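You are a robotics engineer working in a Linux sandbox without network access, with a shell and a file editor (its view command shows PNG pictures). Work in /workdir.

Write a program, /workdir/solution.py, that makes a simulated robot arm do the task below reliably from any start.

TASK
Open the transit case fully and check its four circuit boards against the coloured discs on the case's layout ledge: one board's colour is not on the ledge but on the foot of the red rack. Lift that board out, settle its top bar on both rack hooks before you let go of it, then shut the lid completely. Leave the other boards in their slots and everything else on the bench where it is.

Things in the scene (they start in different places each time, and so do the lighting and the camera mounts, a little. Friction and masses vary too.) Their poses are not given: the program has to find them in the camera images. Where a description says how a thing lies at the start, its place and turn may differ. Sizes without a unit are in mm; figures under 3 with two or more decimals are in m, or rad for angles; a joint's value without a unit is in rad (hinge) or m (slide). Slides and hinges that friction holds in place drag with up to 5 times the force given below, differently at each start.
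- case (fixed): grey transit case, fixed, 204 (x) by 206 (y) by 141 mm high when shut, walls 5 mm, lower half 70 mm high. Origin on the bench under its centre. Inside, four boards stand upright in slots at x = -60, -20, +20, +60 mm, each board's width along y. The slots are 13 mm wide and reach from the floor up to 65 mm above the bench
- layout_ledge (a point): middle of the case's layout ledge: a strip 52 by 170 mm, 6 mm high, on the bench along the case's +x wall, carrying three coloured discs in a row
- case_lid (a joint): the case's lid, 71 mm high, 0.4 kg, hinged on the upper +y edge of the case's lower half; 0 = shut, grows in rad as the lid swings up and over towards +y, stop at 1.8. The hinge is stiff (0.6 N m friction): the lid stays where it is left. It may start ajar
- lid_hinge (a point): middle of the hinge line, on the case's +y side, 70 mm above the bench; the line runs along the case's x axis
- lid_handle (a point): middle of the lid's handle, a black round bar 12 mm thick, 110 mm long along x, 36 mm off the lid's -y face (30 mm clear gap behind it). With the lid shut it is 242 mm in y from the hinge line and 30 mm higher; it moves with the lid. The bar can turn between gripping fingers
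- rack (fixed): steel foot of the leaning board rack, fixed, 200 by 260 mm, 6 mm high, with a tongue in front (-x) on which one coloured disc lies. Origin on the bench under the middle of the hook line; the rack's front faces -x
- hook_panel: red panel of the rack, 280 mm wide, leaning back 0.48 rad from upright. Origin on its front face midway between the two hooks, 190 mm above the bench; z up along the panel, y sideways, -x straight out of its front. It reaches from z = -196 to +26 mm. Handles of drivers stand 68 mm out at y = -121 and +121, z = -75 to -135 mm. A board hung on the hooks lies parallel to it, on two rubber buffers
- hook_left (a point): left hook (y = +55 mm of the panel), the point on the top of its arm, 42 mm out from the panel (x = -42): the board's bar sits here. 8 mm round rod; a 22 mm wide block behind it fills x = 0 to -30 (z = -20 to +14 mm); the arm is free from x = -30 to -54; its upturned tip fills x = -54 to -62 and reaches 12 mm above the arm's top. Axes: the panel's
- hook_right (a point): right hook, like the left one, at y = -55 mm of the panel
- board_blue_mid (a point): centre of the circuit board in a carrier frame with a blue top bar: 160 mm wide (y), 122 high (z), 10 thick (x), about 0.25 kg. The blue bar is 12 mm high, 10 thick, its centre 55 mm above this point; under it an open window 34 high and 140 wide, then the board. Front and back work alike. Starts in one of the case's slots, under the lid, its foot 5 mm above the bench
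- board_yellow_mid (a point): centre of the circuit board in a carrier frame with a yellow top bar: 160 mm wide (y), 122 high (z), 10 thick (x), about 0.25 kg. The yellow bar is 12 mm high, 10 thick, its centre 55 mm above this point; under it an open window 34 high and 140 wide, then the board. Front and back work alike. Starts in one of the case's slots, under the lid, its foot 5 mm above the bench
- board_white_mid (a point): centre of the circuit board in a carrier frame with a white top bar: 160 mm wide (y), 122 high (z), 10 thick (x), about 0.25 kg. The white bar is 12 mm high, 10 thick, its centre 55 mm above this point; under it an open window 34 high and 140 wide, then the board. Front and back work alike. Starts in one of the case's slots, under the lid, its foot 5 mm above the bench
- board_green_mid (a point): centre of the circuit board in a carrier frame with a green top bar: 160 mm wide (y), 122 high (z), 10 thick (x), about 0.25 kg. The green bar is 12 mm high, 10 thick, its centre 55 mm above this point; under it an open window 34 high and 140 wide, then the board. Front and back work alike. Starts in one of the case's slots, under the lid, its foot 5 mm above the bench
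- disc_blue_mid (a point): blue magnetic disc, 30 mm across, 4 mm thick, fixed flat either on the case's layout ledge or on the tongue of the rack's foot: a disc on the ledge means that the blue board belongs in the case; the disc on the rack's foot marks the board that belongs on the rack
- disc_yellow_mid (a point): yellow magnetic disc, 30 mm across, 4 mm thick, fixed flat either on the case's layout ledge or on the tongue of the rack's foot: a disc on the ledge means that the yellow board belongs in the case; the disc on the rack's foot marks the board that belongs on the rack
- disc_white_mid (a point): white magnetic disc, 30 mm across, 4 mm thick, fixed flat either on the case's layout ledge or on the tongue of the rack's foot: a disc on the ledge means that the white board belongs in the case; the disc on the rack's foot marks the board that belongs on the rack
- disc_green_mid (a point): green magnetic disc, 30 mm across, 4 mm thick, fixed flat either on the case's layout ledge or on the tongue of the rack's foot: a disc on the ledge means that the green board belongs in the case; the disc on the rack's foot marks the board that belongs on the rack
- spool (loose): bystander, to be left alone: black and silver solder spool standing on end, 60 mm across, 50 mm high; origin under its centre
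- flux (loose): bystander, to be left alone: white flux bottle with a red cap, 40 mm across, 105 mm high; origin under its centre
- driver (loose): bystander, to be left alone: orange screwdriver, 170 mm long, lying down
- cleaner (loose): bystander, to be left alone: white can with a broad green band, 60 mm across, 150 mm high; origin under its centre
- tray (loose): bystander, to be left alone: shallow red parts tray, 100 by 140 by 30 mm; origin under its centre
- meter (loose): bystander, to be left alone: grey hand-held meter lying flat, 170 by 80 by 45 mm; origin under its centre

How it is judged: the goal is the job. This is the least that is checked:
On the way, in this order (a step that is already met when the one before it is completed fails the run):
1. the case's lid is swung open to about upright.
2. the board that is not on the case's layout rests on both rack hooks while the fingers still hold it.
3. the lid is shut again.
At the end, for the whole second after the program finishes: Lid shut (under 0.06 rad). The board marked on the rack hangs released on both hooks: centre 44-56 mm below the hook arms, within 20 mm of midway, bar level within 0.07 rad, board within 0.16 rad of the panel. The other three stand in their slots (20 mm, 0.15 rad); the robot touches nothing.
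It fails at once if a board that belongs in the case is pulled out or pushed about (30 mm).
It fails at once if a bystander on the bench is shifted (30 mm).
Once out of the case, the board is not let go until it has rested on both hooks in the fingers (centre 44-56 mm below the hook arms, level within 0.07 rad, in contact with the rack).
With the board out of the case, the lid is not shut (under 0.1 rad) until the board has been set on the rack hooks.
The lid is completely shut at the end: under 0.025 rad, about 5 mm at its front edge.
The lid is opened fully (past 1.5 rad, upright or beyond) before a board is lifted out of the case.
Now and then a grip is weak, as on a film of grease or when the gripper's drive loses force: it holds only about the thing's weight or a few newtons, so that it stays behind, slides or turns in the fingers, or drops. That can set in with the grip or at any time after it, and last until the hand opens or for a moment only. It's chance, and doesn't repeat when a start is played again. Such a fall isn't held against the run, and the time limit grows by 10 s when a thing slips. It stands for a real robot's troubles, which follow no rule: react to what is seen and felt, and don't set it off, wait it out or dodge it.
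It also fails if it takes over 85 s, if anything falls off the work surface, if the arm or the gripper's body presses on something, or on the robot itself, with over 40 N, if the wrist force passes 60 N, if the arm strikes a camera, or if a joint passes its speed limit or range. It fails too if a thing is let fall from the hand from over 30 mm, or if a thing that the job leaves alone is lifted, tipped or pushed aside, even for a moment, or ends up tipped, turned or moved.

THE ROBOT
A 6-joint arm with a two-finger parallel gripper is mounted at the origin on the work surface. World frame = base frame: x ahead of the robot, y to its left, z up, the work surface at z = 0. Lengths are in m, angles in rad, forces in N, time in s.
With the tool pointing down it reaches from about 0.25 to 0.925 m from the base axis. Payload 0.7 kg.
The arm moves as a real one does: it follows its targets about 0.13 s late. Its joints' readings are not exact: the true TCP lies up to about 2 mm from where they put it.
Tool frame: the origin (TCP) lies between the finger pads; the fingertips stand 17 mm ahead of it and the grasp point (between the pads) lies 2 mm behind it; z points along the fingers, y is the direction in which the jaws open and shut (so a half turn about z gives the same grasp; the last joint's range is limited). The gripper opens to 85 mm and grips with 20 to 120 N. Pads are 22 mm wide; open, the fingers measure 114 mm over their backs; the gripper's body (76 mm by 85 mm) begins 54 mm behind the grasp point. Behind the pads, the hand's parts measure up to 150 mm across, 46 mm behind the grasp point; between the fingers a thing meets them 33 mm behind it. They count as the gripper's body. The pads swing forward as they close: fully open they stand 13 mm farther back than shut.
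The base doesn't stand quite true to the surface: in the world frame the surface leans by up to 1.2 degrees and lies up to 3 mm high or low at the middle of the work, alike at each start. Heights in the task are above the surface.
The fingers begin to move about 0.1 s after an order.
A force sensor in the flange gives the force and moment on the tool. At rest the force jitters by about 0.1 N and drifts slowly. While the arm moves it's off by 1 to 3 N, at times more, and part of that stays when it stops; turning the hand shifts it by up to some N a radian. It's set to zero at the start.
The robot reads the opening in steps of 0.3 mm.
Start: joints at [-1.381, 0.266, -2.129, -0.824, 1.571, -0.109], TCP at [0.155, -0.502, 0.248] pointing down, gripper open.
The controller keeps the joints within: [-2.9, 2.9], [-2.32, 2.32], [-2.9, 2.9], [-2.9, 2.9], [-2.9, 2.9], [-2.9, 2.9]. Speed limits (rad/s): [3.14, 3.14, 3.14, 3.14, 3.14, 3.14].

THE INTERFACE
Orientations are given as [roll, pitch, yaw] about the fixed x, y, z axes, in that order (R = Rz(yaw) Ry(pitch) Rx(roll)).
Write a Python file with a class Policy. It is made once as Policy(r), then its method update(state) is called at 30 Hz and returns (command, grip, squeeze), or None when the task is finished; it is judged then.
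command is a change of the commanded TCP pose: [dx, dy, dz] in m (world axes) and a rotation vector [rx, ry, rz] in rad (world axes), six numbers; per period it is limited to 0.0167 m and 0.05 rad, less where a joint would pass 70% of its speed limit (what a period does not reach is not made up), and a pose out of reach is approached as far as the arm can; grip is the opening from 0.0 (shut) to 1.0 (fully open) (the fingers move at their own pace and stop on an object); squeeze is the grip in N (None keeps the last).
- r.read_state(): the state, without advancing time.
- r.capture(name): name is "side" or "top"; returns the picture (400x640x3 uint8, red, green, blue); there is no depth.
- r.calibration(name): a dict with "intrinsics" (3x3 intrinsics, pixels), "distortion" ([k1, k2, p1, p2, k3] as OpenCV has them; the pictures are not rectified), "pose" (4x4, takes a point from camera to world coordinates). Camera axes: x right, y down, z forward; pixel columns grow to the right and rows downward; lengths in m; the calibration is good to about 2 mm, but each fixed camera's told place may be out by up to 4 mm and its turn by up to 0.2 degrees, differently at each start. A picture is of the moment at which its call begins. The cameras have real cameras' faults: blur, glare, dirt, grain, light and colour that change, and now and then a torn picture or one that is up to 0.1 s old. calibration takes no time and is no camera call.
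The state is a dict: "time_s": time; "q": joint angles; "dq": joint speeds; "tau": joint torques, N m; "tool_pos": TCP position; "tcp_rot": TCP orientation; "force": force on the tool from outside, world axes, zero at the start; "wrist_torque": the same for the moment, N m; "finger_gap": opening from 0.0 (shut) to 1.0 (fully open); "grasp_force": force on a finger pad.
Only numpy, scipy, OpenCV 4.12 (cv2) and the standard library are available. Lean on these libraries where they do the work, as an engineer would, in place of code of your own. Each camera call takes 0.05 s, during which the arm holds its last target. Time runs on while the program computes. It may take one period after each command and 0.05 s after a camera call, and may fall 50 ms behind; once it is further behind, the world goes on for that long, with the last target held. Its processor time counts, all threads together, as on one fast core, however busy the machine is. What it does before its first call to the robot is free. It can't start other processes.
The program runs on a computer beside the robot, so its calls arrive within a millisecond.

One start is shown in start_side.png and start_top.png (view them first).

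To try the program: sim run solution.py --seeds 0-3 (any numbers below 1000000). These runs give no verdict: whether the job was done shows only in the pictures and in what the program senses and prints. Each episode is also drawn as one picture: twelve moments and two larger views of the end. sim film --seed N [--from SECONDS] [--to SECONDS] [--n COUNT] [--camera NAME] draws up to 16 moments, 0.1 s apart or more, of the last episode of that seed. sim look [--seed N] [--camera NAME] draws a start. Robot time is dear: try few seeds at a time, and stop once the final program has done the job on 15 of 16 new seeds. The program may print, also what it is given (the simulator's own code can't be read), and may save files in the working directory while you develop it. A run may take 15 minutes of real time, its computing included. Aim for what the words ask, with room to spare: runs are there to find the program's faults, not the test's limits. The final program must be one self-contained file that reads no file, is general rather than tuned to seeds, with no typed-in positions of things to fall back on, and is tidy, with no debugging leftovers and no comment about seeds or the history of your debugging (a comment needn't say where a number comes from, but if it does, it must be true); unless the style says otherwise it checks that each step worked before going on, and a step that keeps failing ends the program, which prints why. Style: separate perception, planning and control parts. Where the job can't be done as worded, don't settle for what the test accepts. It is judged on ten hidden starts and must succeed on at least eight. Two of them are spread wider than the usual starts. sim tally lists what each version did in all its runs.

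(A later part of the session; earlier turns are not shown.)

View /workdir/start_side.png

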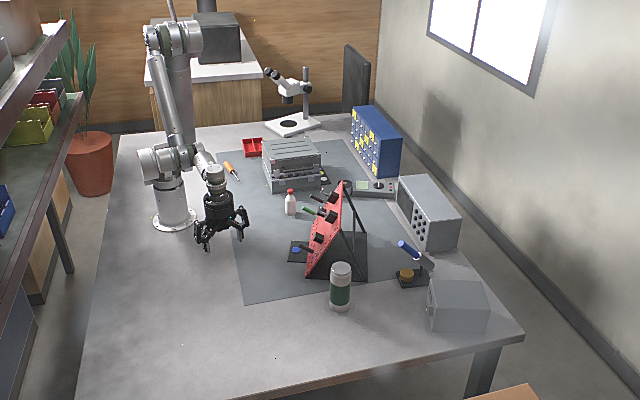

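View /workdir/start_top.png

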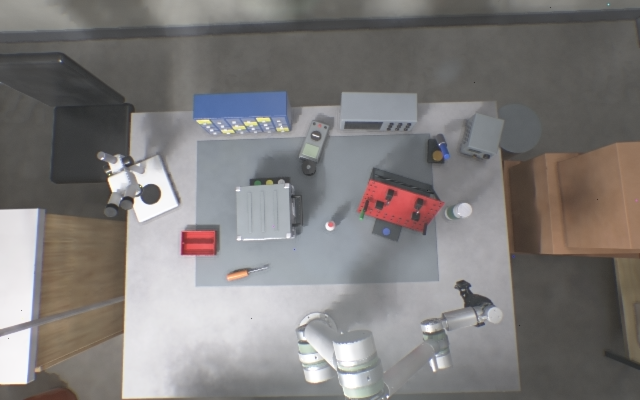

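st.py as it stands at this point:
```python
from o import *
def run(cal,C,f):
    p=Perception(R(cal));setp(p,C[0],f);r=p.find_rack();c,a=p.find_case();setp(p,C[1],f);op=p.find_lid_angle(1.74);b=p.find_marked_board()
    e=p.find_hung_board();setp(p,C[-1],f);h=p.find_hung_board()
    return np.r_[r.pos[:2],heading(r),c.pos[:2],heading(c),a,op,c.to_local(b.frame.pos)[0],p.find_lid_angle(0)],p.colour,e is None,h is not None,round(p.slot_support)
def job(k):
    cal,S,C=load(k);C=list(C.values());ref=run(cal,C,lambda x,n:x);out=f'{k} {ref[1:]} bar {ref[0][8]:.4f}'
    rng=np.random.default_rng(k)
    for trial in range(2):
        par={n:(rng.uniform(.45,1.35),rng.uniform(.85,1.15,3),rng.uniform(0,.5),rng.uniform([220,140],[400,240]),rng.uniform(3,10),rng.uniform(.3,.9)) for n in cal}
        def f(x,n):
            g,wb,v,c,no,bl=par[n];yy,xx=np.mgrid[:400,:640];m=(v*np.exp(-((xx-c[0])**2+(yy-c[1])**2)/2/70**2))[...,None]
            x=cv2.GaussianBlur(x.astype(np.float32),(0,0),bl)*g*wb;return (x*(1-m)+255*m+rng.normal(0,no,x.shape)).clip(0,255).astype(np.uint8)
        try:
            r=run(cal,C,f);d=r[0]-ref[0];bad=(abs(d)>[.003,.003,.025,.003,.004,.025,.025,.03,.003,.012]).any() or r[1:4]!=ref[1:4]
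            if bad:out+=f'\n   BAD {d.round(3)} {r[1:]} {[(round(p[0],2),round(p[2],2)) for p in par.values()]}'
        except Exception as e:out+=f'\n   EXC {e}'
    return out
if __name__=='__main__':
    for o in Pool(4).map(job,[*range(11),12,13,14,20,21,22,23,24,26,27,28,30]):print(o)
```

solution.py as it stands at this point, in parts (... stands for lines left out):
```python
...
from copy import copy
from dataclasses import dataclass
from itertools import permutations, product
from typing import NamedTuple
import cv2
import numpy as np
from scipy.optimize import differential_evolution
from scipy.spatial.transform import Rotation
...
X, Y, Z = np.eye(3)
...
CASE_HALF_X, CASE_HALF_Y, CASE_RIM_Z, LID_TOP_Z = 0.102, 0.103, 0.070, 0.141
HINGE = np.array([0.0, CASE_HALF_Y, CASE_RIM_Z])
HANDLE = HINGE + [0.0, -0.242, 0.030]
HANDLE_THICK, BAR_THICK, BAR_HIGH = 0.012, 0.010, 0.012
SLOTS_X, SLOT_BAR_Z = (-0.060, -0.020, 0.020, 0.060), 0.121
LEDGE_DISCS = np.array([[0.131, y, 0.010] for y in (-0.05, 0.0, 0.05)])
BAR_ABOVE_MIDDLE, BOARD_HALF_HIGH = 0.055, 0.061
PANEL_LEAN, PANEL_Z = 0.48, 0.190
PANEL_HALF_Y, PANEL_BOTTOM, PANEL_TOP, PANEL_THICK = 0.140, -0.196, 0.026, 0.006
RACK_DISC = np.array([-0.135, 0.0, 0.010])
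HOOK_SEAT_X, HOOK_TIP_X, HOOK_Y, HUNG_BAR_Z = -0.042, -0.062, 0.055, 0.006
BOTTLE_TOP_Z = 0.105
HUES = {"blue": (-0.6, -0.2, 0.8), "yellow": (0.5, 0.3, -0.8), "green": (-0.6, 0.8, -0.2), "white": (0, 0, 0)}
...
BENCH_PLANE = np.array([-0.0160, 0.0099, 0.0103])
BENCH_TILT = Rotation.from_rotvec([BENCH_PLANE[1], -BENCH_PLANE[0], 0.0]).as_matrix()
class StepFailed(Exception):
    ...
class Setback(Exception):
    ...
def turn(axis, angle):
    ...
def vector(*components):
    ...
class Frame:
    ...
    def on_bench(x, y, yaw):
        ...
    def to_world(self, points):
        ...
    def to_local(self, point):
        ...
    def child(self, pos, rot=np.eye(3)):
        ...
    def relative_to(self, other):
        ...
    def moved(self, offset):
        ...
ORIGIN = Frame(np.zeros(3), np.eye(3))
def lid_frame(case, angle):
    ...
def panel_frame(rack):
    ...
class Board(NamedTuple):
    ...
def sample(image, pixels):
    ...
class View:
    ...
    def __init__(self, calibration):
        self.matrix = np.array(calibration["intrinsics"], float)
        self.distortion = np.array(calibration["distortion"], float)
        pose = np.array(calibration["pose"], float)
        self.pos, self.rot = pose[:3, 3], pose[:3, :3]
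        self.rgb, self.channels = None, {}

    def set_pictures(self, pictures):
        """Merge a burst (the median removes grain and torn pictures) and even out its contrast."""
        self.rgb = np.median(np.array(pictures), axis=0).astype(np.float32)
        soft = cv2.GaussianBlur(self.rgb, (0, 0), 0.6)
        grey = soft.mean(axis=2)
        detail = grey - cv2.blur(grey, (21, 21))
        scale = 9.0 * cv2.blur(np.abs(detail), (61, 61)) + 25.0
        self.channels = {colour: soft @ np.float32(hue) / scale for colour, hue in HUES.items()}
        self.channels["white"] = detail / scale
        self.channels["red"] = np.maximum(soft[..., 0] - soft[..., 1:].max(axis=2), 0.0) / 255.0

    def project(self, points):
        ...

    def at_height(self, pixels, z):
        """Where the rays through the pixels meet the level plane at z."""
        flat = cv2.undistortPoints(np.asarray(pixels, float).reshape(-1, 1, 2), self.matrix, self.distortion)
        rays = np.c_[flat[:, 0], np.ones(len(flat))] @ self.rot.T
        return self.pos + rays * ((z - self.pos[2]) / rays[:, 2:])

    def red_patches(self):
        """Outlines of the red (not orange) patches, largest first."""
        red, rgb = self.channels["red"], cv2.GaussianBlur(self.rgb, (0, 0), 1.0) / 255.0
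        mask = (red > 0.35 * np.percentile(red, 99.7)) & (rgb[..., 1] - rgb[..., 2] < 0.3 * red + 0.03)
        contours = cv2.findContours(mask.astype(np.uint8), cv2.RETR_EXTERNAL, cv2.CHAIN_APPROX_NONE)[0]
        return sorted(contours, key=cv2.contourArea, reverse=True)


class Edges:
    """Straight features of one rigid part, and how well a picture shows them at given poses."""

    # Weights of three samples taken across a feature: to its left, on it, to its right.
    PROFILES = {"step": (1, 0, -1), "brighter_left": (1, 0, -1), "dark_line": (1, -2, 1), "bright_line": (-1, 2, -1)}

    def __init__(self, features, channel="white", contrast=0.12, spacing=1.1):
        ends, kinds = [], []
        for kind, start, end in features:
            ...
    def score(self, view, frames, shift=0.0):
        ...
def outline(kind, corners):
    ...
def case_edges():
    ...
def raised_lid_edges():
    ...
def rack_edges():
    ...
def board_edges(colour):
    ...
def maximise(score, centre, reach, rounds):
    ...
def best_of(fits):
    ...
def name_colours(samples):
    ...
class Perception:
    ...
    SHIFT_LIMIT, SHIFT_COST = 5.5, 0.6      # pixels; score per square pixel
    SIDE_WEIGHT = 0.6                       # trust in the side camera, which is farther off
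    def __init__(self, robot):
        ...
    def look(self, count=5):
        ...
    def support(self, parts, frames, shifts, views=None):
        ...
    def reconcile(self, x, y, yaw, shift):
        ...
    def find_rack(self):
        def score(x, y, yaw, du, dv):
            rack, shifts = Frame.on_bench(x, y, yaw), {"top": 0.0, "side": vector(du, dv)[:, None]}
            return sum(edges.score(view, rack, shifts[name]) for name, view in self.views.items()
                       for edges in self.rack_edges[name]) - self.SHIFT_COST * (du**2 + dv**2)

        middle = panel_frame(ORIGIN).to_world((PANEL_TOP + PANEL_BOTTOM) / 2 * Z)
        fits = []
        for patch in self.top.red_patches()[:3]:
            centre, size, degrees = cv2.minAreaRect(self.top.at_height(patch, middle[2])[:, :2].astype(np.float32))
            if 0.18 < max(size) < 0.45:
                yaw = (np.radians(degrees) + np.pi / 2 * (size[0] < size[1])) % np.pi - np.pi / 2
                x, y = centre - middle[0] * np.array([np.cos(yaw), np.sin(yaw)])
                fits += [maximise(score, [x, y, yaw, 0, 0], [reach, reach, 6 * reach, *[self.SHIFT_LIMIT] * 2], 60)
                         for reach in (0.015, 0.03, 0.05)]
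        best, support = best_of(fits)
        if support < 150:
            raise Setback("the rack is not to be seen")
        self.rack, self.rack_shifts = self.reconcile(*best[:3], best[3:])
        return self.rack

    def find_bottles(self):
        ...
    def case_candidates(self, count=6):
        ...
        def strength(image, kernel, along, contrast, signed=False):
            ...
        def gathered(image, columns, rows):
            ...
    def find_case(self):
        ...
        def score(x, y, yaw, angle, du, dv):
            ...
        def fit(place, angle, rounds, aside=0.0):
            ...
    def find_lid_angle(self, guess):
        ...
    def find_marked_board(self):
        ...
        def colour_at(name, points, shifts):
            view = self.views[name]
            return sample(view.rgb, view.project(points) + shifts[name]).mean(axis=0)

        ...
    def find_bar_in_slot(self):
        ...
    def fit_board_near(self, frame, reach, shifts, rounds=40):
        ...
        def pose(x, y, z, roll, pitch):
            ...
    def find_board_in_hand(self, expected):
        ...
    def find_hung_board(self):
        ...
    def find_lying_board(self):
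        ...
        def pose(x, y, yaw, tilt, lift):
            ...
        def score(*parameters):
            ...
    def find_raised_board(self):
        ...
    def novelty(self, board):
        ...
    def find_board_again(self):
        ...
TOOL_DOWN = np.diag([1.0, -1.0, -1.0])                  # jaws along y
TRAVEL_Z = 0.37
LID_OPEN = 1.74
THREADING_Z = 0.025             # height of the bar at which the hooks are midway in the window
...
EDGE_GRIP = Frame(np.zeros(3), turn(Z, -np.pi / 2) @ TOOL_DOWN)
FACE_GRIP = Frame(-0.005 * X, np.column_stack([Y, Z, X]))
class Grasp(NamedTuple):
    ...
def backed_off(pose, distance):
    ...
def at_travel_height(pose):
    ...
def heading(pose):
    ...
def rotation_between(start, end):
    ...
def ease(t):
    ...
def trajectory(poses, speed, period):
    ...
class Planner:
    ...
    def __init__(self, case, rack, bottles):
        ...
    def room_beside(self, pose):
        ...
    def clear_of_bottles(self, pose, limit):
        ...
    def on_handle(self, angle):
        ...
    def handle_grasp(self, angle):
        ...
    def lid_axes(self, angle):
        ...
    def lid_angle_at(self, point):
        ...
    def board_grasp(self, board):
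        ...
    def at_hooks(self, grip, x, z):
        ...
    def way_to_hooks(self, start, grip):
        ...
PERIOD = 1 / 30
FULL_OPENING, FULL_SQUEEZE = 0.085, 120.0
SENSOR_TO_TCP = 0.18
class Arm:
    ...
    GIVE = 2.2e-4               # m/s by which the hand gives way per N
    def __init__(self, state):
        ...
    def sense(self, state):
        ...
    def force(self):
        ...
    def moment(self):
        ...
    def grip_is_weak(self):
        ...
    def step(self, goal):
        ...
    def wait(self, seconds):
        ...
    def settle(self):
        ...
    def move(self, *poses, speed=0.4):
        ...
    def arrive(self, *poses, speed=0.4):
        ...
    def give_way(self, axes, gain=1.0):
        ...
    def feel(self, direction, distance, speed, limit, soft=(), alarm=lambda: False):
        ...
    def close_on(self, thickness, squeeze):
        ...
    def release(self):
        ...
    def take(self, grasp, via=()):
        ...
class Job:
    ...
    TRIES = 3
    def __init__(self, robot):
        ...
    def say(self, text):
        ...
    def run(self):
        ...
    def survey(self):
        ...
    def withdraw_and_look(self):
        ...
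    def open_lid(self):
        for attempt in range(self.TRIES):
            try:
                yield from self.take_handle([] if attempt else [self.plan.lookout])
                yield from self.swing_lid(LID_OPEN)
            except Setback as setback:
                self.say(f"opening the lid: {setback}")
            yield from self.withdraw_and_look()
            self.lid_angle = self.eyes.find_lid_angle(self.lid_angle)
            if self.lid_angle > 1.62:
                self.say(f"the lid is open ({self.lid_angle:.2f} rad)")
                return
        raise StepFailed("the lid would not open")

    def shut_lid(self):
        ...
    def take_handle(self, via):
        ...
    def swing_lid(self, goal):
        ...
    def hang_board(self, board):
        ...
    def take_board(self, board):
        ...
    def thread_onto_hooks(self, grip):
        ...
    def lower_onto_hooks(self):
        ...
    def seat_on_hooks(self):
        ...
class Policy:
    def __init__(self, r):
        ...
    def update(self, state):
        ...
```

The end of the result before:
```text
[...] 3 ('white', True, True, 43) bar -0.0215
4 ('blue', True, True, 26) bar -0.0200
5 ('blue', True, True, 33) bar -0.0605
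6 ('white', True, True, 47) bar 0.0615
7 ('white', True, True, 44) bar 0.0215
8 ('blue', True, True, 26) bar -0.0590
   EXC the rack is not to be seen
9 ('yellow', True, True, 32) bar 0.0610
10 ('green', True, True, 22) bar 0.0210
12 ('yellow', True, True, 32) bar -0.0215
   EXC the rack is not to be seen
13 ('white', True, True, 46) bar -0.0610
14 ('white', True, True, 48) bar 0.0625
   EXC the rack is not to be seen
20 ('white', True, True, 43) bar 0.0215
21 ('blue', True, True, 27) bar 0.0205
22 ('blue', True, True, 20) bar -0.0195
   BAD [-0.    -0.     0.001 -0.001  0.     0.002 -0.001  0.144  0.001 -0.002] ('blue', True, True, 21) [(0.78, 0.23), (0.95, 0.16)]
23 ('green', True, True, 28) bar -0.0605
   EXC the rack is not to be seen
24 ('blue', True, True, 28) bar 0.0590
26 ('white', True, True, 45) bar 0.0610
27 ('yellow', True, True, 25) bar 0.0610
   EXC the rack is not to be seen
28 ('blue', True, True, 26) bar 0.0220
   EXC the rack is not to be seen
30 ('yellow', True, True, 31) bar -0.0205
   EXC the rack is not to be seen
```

```bash
cd /workdir; python3 - <<'E'
s=open('solution.py').read()
def rep(a,b):
    global s
    assert s.count(a)==1,a
    s=s.replace(a,b)
rep('''(the median removes grain and torn pictures) and even out its contrast."""
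        self.rgb = np.median(np.array(pictures), axis=0).astype(np.float32)
''','''(the median removes grain and torn pictures) and even out colour and contrast."""
        merged = np.median(np.array(pictures), axis=0).astype(np.float32)
        tones = merged[::4, ::4].reshape(-1, 3) + 1.0
        tones = tones[tones.max(axis=1) <= np.percentile(tones.max(axis=1), 60)]
        self.rgb = merged / np.median(tones / tones.mean(axis=1, keepdims=True), axis=0)    # the room is mostly grey
''')
a=s.index("    def red_patches");b=s.index("\n\nclass Edges")
s=s[:a]+'''    def red_patches(self, level=0.35):
        """Outlines of the red (not orange) patches, largest first; level is a share of the strongest red."""
        red, rgb = self.channels["red"], cv2.GaussianBlur(self.rgb, (0, 0), 1.0) / 255.0
        red = red * (rgb[..., 1] - rgb[..., 2] < 0.3 * red + 0.04)
        mask = (red > level * np.percentile(red, 99.7)).astype(np.uint8)
        contours = cv2.findContours(mask, cv2.RETR_EXTERNAL, cv2.CHAIN_APPROX_NONE)[0]
        return sorted(contours, key=cv2.contourArea, reverse=True)
'''+s[b:]
rep("for patch in self.top.red_patches()[:3]:","for patch in (patch for level in (0.3, 0.55) for patch in self.top.red_patches(level)[:4]):")
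rep("for reach in (0.015, 0.03, 0.05)]","for reach in (0.015, 0.04)]")
a=s.index("        for attempt in range(self.TRIES):\n            try:\n                yield from self.take_handle([] if");b=s.index("            if self.lid_angle > 1.62")
s=s[:a]+'''        for attempt in range(self.TRIES):
            swung = False
            try:
                yield from self.take_handle([] if attempt else [self.plan.lookout])
                yield from self.swing_lid(LID_OPEN)
                swung = True
            except Setback as setback:
                self.say(f"opening the lid: {setback}")
            yield from self.withdraw_and_look()
            seen = self.eyes.find_lid_angle(self.lid_angle)
            if not swung or abs(seen - self.lid_angle) > 0.2:       # otherwise the hand's measure is the finer
                self.lid_angle = seen
'''+s[b:]
open('solution.py','w').write(s)
s=open('st.py').read().replace("bar {ref[0][8]:.4f}","{ref[0][6:].round(3)}").replace("range(2)","range(3)");open('st.py','w').write(s)
E
OPENBLAS_NUM_THREADS=1 python3 st.py
```

```text
0 ('white', True, True, 44) [ 0.197  1.766 -0.02   0.006]
1 ('green', True, True, 23) [ 0.163  1.738 -0.019  0.002]
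2 ('green', True, True, 26) [0.122 1.758 0.02  0.002]
3 ('white', True, True, 43) [ 0.138  1.754 -0.022  0.   ]
4 ('blue', True, True, 28) [ 0.081  1.758 -0.02   0.01 ]
5 ('blue', True, True, 32) [ 0.024  1.754 -0.061  0.01 ]
6 ('white', True, True, 46) [0.179 1.746 0.061 0.01 ]
7 ('white', True, True, 44) [0.166 1.754 0.021 0.002]
   BAD [ 0.     0.001  0.004  0.001 -0.     0.003 -0.002  0.     0.039  0.   ] ('yellow', True, False, 16) [(1.17, 0.46), (0.72, 0.48)]
8 ('blue', True, True, 26) [ 0.036  1.734 -0.059  0.01 ]
9 ('yellow', True, True, 31) [0.043 1.75  0.061 0.006]
10 ('green', True, True, 22) [0.026 1.766 0.021 0.01 ]
12 ('yellow', True, True, 31) [ 0.023  1.754 -0.021  0.01 ]
13 ('white', True, True, 46) [ 0.095  1.77  -0.061  0.002]
14 ('white', True, True, 48) [0.145 1.754 0.062 0.002]
20 ('white', True, True, 43) [0.028 1.726 0.022 0.006]
21 ('blue', True, True, 28) [0.14  1.758 0.021 0.006]
22 ('blue', True, True, 20) [ 0.159  1.39  -0.019  0.002]
   BAD [-0.     0.    -0.    -0.001  0.     0.004 -0.003  0.144  0.001 -0.002] ('blue', True, True, 20) [(0.78, 0.23), (0.95, 0.16)]
23 ('green', True, True, 29) [ 0.056  1.734 -0.061  0.01 ]
24 ('blue', True, True, 27) [0.065 1.734 0.06  0.006]
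26 ('white', True, True, 45) [0.104 1.762 0.061 0.006]
27 ('yellow', True, True, 24) [0.074 1.734 0.06  0.01 ]
28 ('blue', True, True, 27) [0.126 1.75  0.021 0.01 ]
30 ('yellow', True, True, 29) [ 0.138  1.742 -0.02   0.002]
```

```bash
cd /workdir; python3 - <<'E'
s=open('solution.py').read()
def rep(a,b):
    global s
    assert s.count(a)==1,a
    s=s.replace(a,b)
rep("self.rgb, self.channels = None, {}","self.raw, self.rgb, self.channels = None, None, {}")
rep("merged = np.median(np.array","self.raw = np.median(np.array")
rep("merged[::4","self.raw[::4");rep("self.rgb = merged /","self.rgb = self.raw /")
rep("return sample(view.rgb, view.project(points) + shifts[name])","return sample(view.raw, view.project(points) + shifts[name])")
open('solution.py','w').write(s)
E
OPENBLAS_NUM_THREADS=1 python3 st.py | grep -B1 -e BAD -e EXC; awk 'length>120' solution.py; sim run solution.py --seeds 100-107
```

```text
7 ('white', True, True, 44) [0.166 1.754 0.021 0.002]
   BAD [ 0.     0.001  0.004  0.001 -0.     0.003 -0.002  0.     0.039  0.   ] ('yellow', True, False, 16) [(1.17, 0.46), (0.72, 0.48)]
--
22 ('blue', True, True, 20) [ 0.159  1.39  -0.019  0.002]
   BAD [-0.     0.    -0.    -0.001  0.     0.004 -0.003  0.144  0.001 -0.002] ('blue', True, True, 20) [(0.78, 0.23), (0.95, 0.16)]
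seed 100: ran (52.13 s, 1.93 s of it while the program computed)
  peaks (forces smoothed over 0.04 s; joint_speed as a share of its limit): {'wrist_N': 30.78, 'joint_speed': 0.62}
  printed:
     16.8 s  the lid is open (1.73 rad)
     16.8 s  the yellow board belongs on the rack
     36.3 s  the board hangs on both hooks
     50.5 s  the lid is shut (0.001 rad)
seed 101: ran (52.92 s, 2.05 s of it while the program computed)
  peaks (forces smoothed over 0.04 s; joint_speed as a share of its limit): {'wrist_N': 28.6, 'joint_speed': 0.54}
  printed:
     17.5 s  the lid is open (1.74 rad)
     17.5 s  the white board belongs on the rack
     36.9 s  the board hangs on both hooks
     51.3 s  the lid is shut (0.010 rad)
seed 102: ran (54.58 s, 1.94 s of it while the program computed)
  peaks (forces smoothed over 0.04 s; joint_speed as a share of its limit): {'wrist_N': 28.66, 'joint_speed': 0.5}
  printed:
     18.1 s  the lid is open (1.74 rad)
     18.1 s  the blue board belongs on the rack
     38.0 s  the board hangs on both hooks
     53.0 s  the lid is shut (0.010 rad)
seed 103: ran (54.98 s, 1.91 s of it while the program computed)
  peaks (forces smoothed over 0.04 s; joint_speed as a share of its limit): {'wrist_N': 28.49, 'joint_speed': 0.59}
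  printed:
     18.6 s  the lid is open (1.74 rad)
     18.6 s  the green board belongs on the rack
     38.1 s  the board hangs on both hooks
     53.4 s  the lid is shut (0.006 rad)
seed 104: ran (52.28 s, 1.94 s of it while the program computed)
  peaks (forces smoothed over 0.04 s; joint_speed as a share of its limit): {'wrist_N': 27.95, 'joint_speed': 0.6}
  printed:
     16.5 s  the lid is open (1.73 rad)
     16.5 s  the white board belongs on the rack
     36.1 s  the board hangs on both hooks
     50.7 s  the lid is shut (0.005 rad)
seed 105: ran (55.41 s, 1.94 s of it while the program computed)
  peaks (forces smoothed over 0.04 s; joint_speed as a share of its limit): {'wrist_N': 26.84, 'joint_speed': 0.46}
  printed:
     18.2 s  the lid is open (1.74 rad)
     18.2 s  the yellow board belongs on the rack
     38.6 s  the board hangs on both hooks
     53.8 s  the lid is shut (0.010 rad)
seed 106: ran (52.35 s, 1.85 s of it while the program computed)
  peaks (forces smoothed over 0.04 s; joint_speed as a share of its limit): {'wrist_N': 29.2, 'joint_speed': 0.57}
  printed:
     16.2 s  the lid is open (1.73 rad)
     16.2 s  the green board belongs on the rack
     36.2 s  the board hangs on both hooks
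     50.8 s  the lid is shut (0.000 rad)
seed 107: ran (54.58 s, 1.91 s of it while the program computed)
  peaks (forces smoothed over 0.04 s; joint_speed as a share of its limit): {'wrist_N': 33.5, 'joint_speed': 0.47}
  printed:
     17.4 s  the lid is open (1.73 rad)
     17.4 s  the green board belongs on the rack
     38.4 s  the board hangs on both hooks
     53.0 s  the lid is shut (0.000 rad)
seed 100 drawn, picture: /workdir/pics/film_52_100.png
seed 101 drawn, picture: /workdir/pics/film_52_101.png
seed 102 drawn, picture: /workdir/pics/film_52_102.png
seed 103 drawn, picture: /workdir/pics/film_52_103.png
seed 104 drawn, picture: /workdir/pics/film_52_104.png
seed 105 drawn, picture: /workdir/pics/film_52_105.png
seed 106 drawn, picture: /workdir/pics/film_52_106.png
seed 107 drawn, picture: /workdir/pics/film_52_107.png
8 run
```

```bash
cd /workdir; sim run solution.py --seeds 108-115 | grep -v -e drawn -e printed; sim tally | tail -3; python3 - <<'E'
import cv2,glob,numpy as np
T=[]
for k in range(100,116):
    im=cv2.imread(glob.glob(f'pics/film_*_{k}.png')[-1])
    t=cv2.resize(np.hstack([im[820:980,150:440],im[800:1020,810:1000][20:180]]),None,fx=2,fy=2,interpolation=cv2.INTER_CUBIC);cv2.putText(t,str(k),(5,25),0,.8,(0,255,255),2);T.append(t)
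for n,L in (('t',T[:8]),('s',T[8:])):cv2.imwrite(n+'.png',np.vstack([np.hstack(L[i:i+2]) for i in range(0,8,2)]))
E
```

View /workdir/t.png

View /workdir/s.png

```text
seed 108: ran (53.13 s, 1.87 s of it while the program computed)
  peaks (forces smoothed over 0.04 s; joint_speed as a share of its limit): {'wrist_N': 29.53, 'joint_speed': 0.56}
     16.6 s  the lid is open (1.73 rad)
     16.6 s  the green board belongs on the rack
     36.9 s  the board hangs on both hooks
     51.5 s  the lid is shut (0.002 rad)
seed 109: ran (70.86 s, 1.86 s of it while the program computed)
  peaks (forces smoothed over 0.04 s; joint_speed as a share of its limit): {'wrist_N': 42.49, 'joint_speed': 0.56}
     11.5 s  opening the lid: the lid resists
     26.3 s  the lid is open (1.74 rad)
     26.3 s  the blue board belongs on the rack
     46.5 s  the board hangs on both hooks
     54.6 s  shutting the lid: the lid resists
     69.3 s  the lid is shut (0.002 rad)
seed 110: ran (52.6 s, 1.83 s of it while the program computed)
  peaks (forces smoothed over 0.04 s; joint_speed as a share of its limit): {'wrist_N': 34.25, 'joint_speed': 0.6}
     16.9 s  the lid is open (1.73 rad)
     16.9 s  the yellow board belongs on the rack
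     36.5 s  the board hangs on both hooks
     51.0 s  the lid is shut (0.011 rad)
seed 111: ran (52.76 s, 1.93 s of it while the program computed)
  peaks (forces smoothed over 0.04 s; joint_speed as a share of its limit): {'wrist_N': 27.49, 'joint_speed': 0.42}
     16.4 s  the lid is open (1.73 rad)
     16.4 s  the green board belongs on the rack
     36.6 s  the board hangs on both hooks
     51.2 s  the lid is shut (0.004 rad)
seed 112: ran (63.53 s, 2.09 s of it while the program computed)
  peaks (forces smoothed over 0.04 s; joint_speed as a share of its limit): {'wrist_N': 25.99, 'joint_speed': 0.6}
     17.8 s  the lid is open (1.74 rad)
     17.8 s  the white board belongs on the rack
     23.4 s  hanging the board: the grip is weak
     27.2 s  the board is found again: case
     46.9 s  the board hangs on both hooks
     61.9 s  the lid is shut (0.006 rad)
seed 113: ran (53.49 s, 1.96 s of it while the program computed)
  peaks (forces smoothed over 0.04 s; joint_speed as a share of its limit): {'wrist_N': 26.16, 'joint_speed': 0.55}
     17.4 s  the lid is open (1.74 rad)
     17.4 s  the yellow board belongs on the rack
     37.1 s  the board hangs on both hooks
     51.9 s  the lid is shut (0.000 rad)
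seed 114: ran (52.37 s, 2.13 s of it while the program computed)
  peaks (forces smoothed over 0.04 s; joint_speed as a share of its limit): {'wrist_N': 27.29, 'joint_speed': 0.51}
     16.8 s  the lid is open (1.73 rad)
     16.8 s  the green board belongs on the rack
     36.2 s  the board hangs on both hooks
     50.8 s  the lid is shut (0.008 rad)
seed 115: ran (54.55 s, 1.92 s of it while the program computed)
  peaks (forces smoothed over 0.04 s; joint_speed as a share of its limit): {'wrist_N': 29.08, 'joint_speed': 0.43}
     17.7 s  the lid is open (1.74 rad)
     17.7 s  the blue board belongs on the rack
     38.0 s  the board hangs on both hooks
     53.0 s  the lid is shut (0.004 rad)
8 run
version 8, dev.py: 4 runs, on seeds 23-26; peak wrist force 42 N, highest fall 1 mm, largest shift of a thing to be left alone 0 mm
version 9, dev.py: 4 runs, on seeds 11,27-29; peak wrist force 32 N, highest fall 146 mm, largest shift of a thing to be left alone 0 mm
version 10, solution.py as it stands: 16 runs, on seeds 100-115; peak wrist force 42 N, highest fall 0 mm, largest shift of a thing to be left alone 0 mm
```

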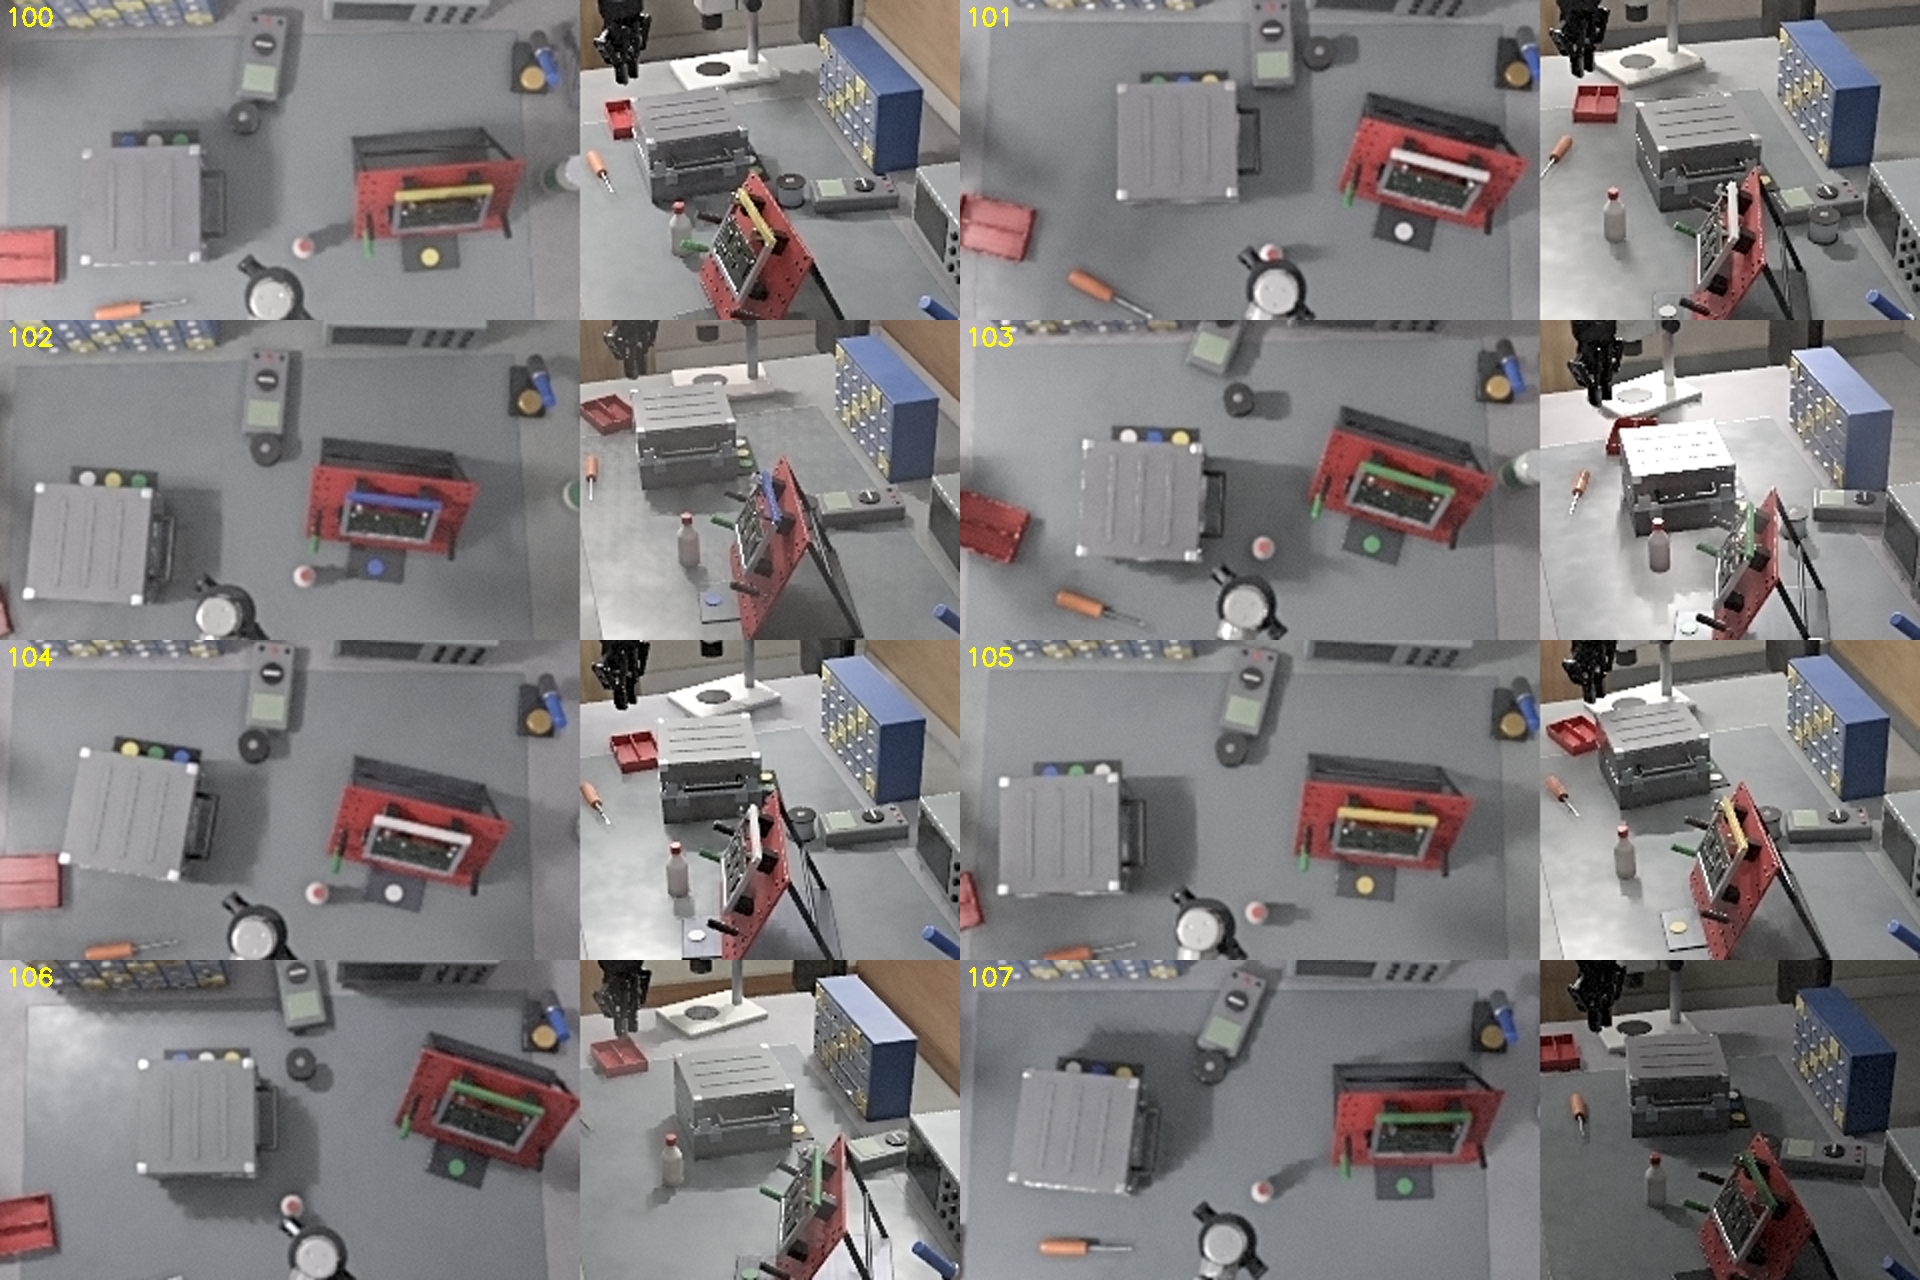

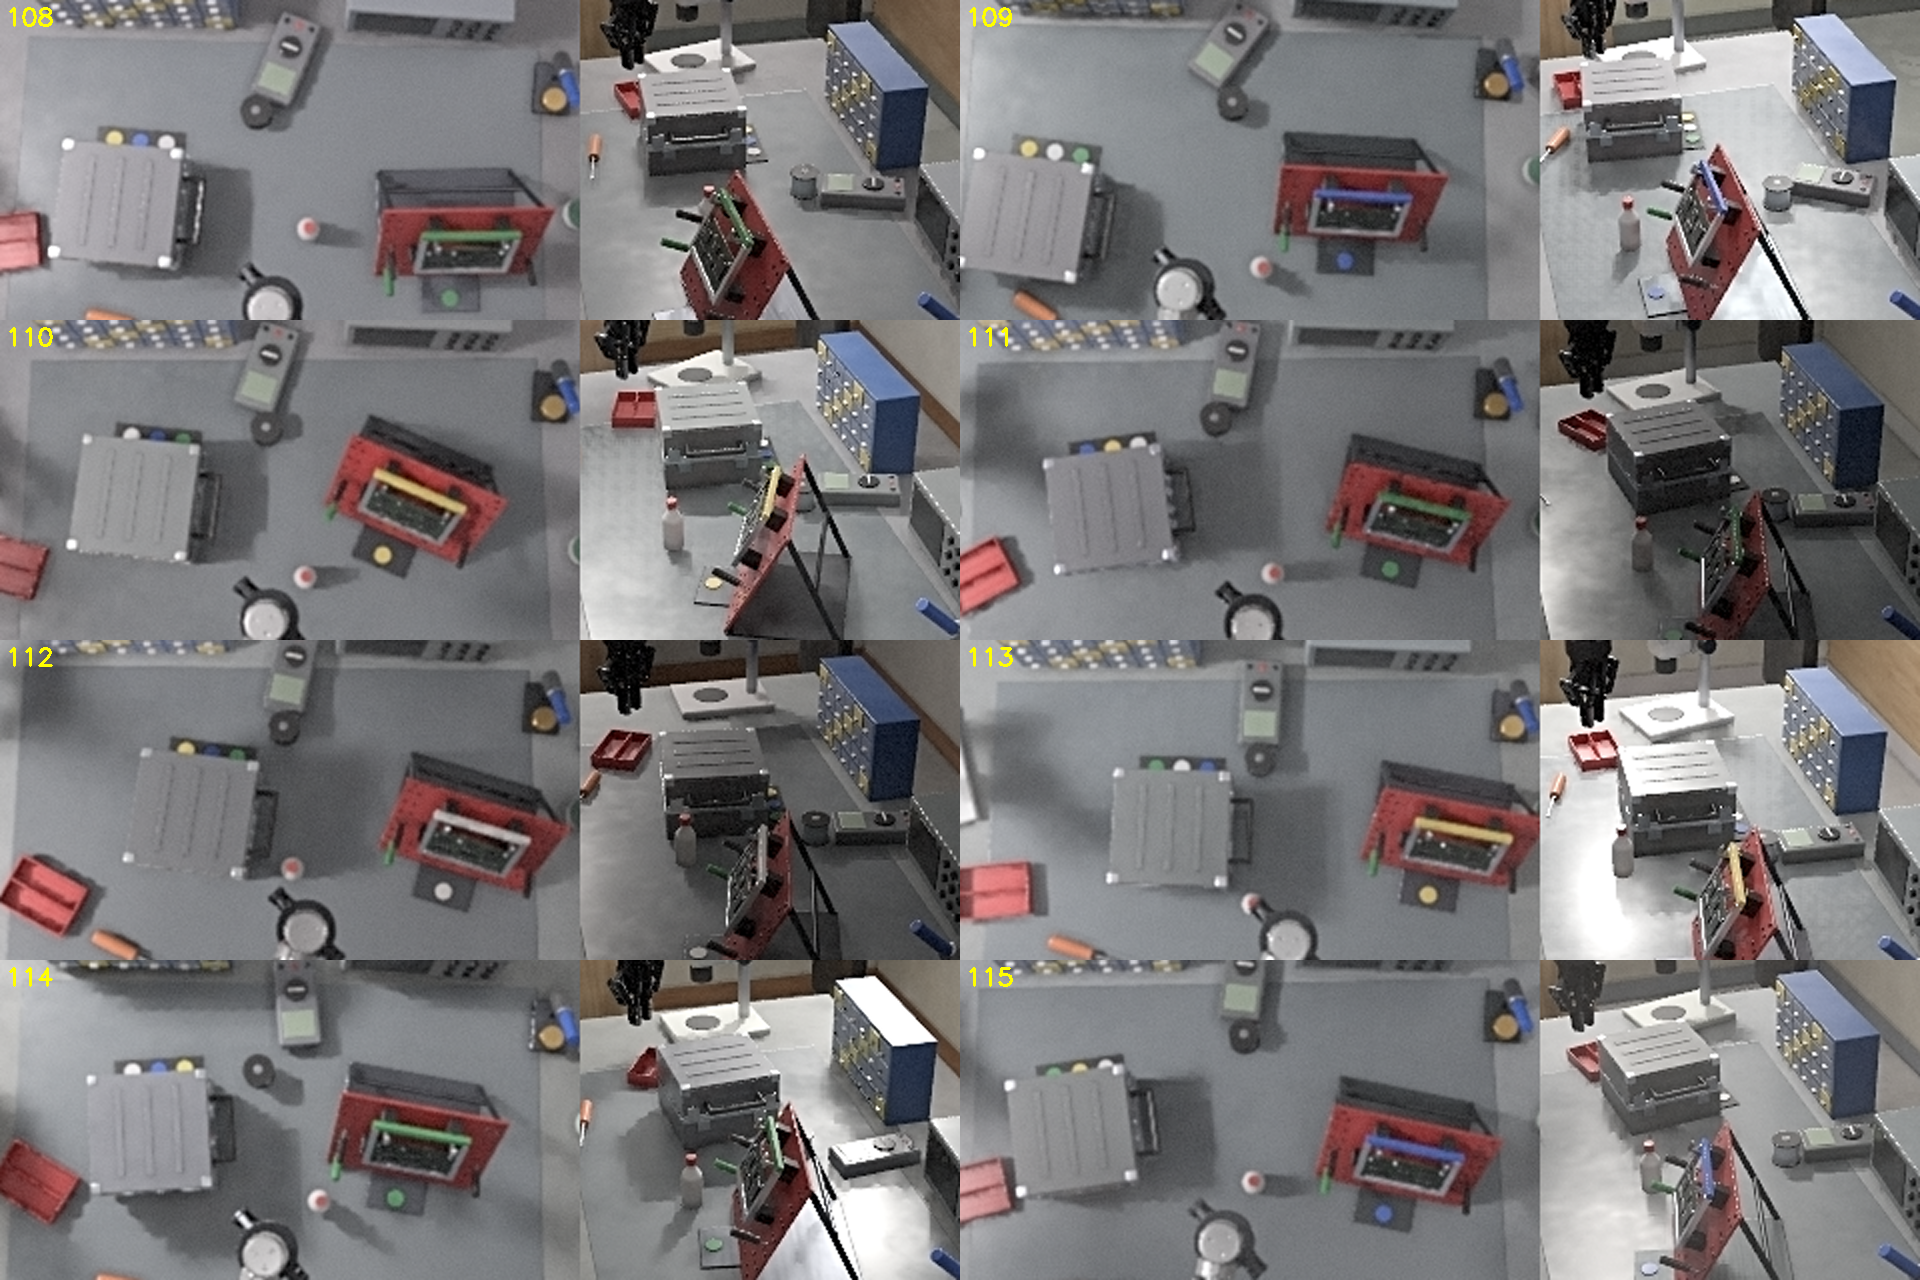

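```bash
cd /workdir; sim film --seed 109 --from 10.6 --to 12 --n 6 --camera side; mkdir -p dev; mv *.py *.pk d L inj t.png s.png t0.png s0.png g.png dev/ 2>/dev/null; mv dev/solution.py .; rm -rf __pycache__; ls; sim tally | tail -1; ls -t pics | head -1; cp pics/$(ls -t pics | head -1) dev/f.png
```

View /workdir/dev/f.png

```text
picture: /workdir/pics/part_0_109.png
dev
pics
solution.py
start_side.png
start_top.png
version 10, solution.py as it stands: 16 runs, on seeds 100-115; peak wrist force 42 N, highest fall 0 mm, largest shift of a thing to be left alone 0 mm
part_0_109.png
```

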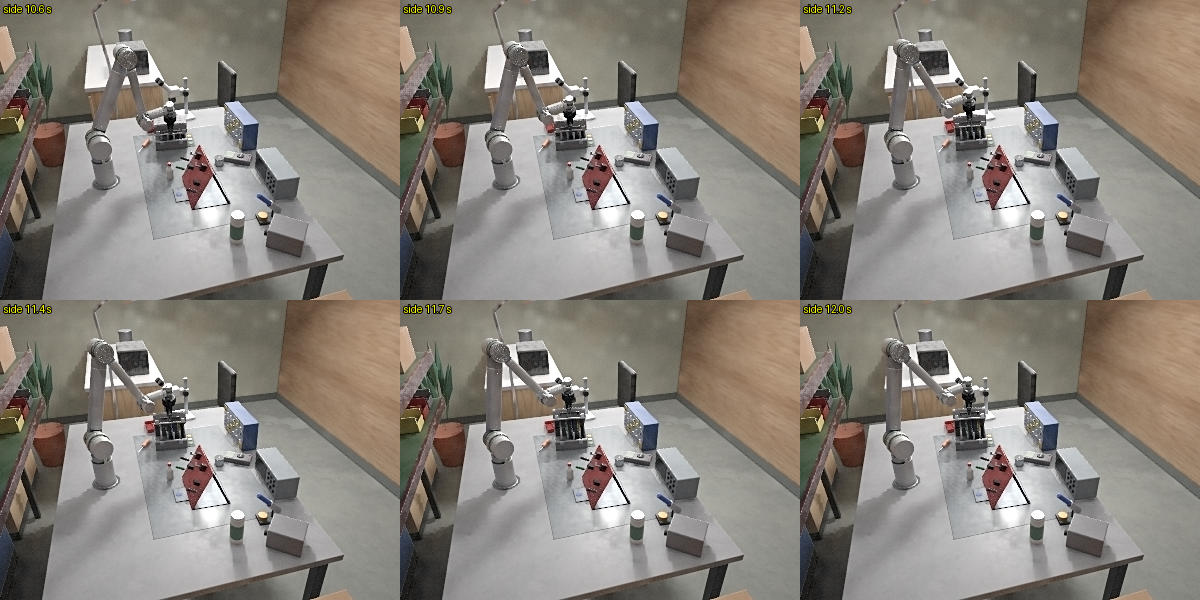

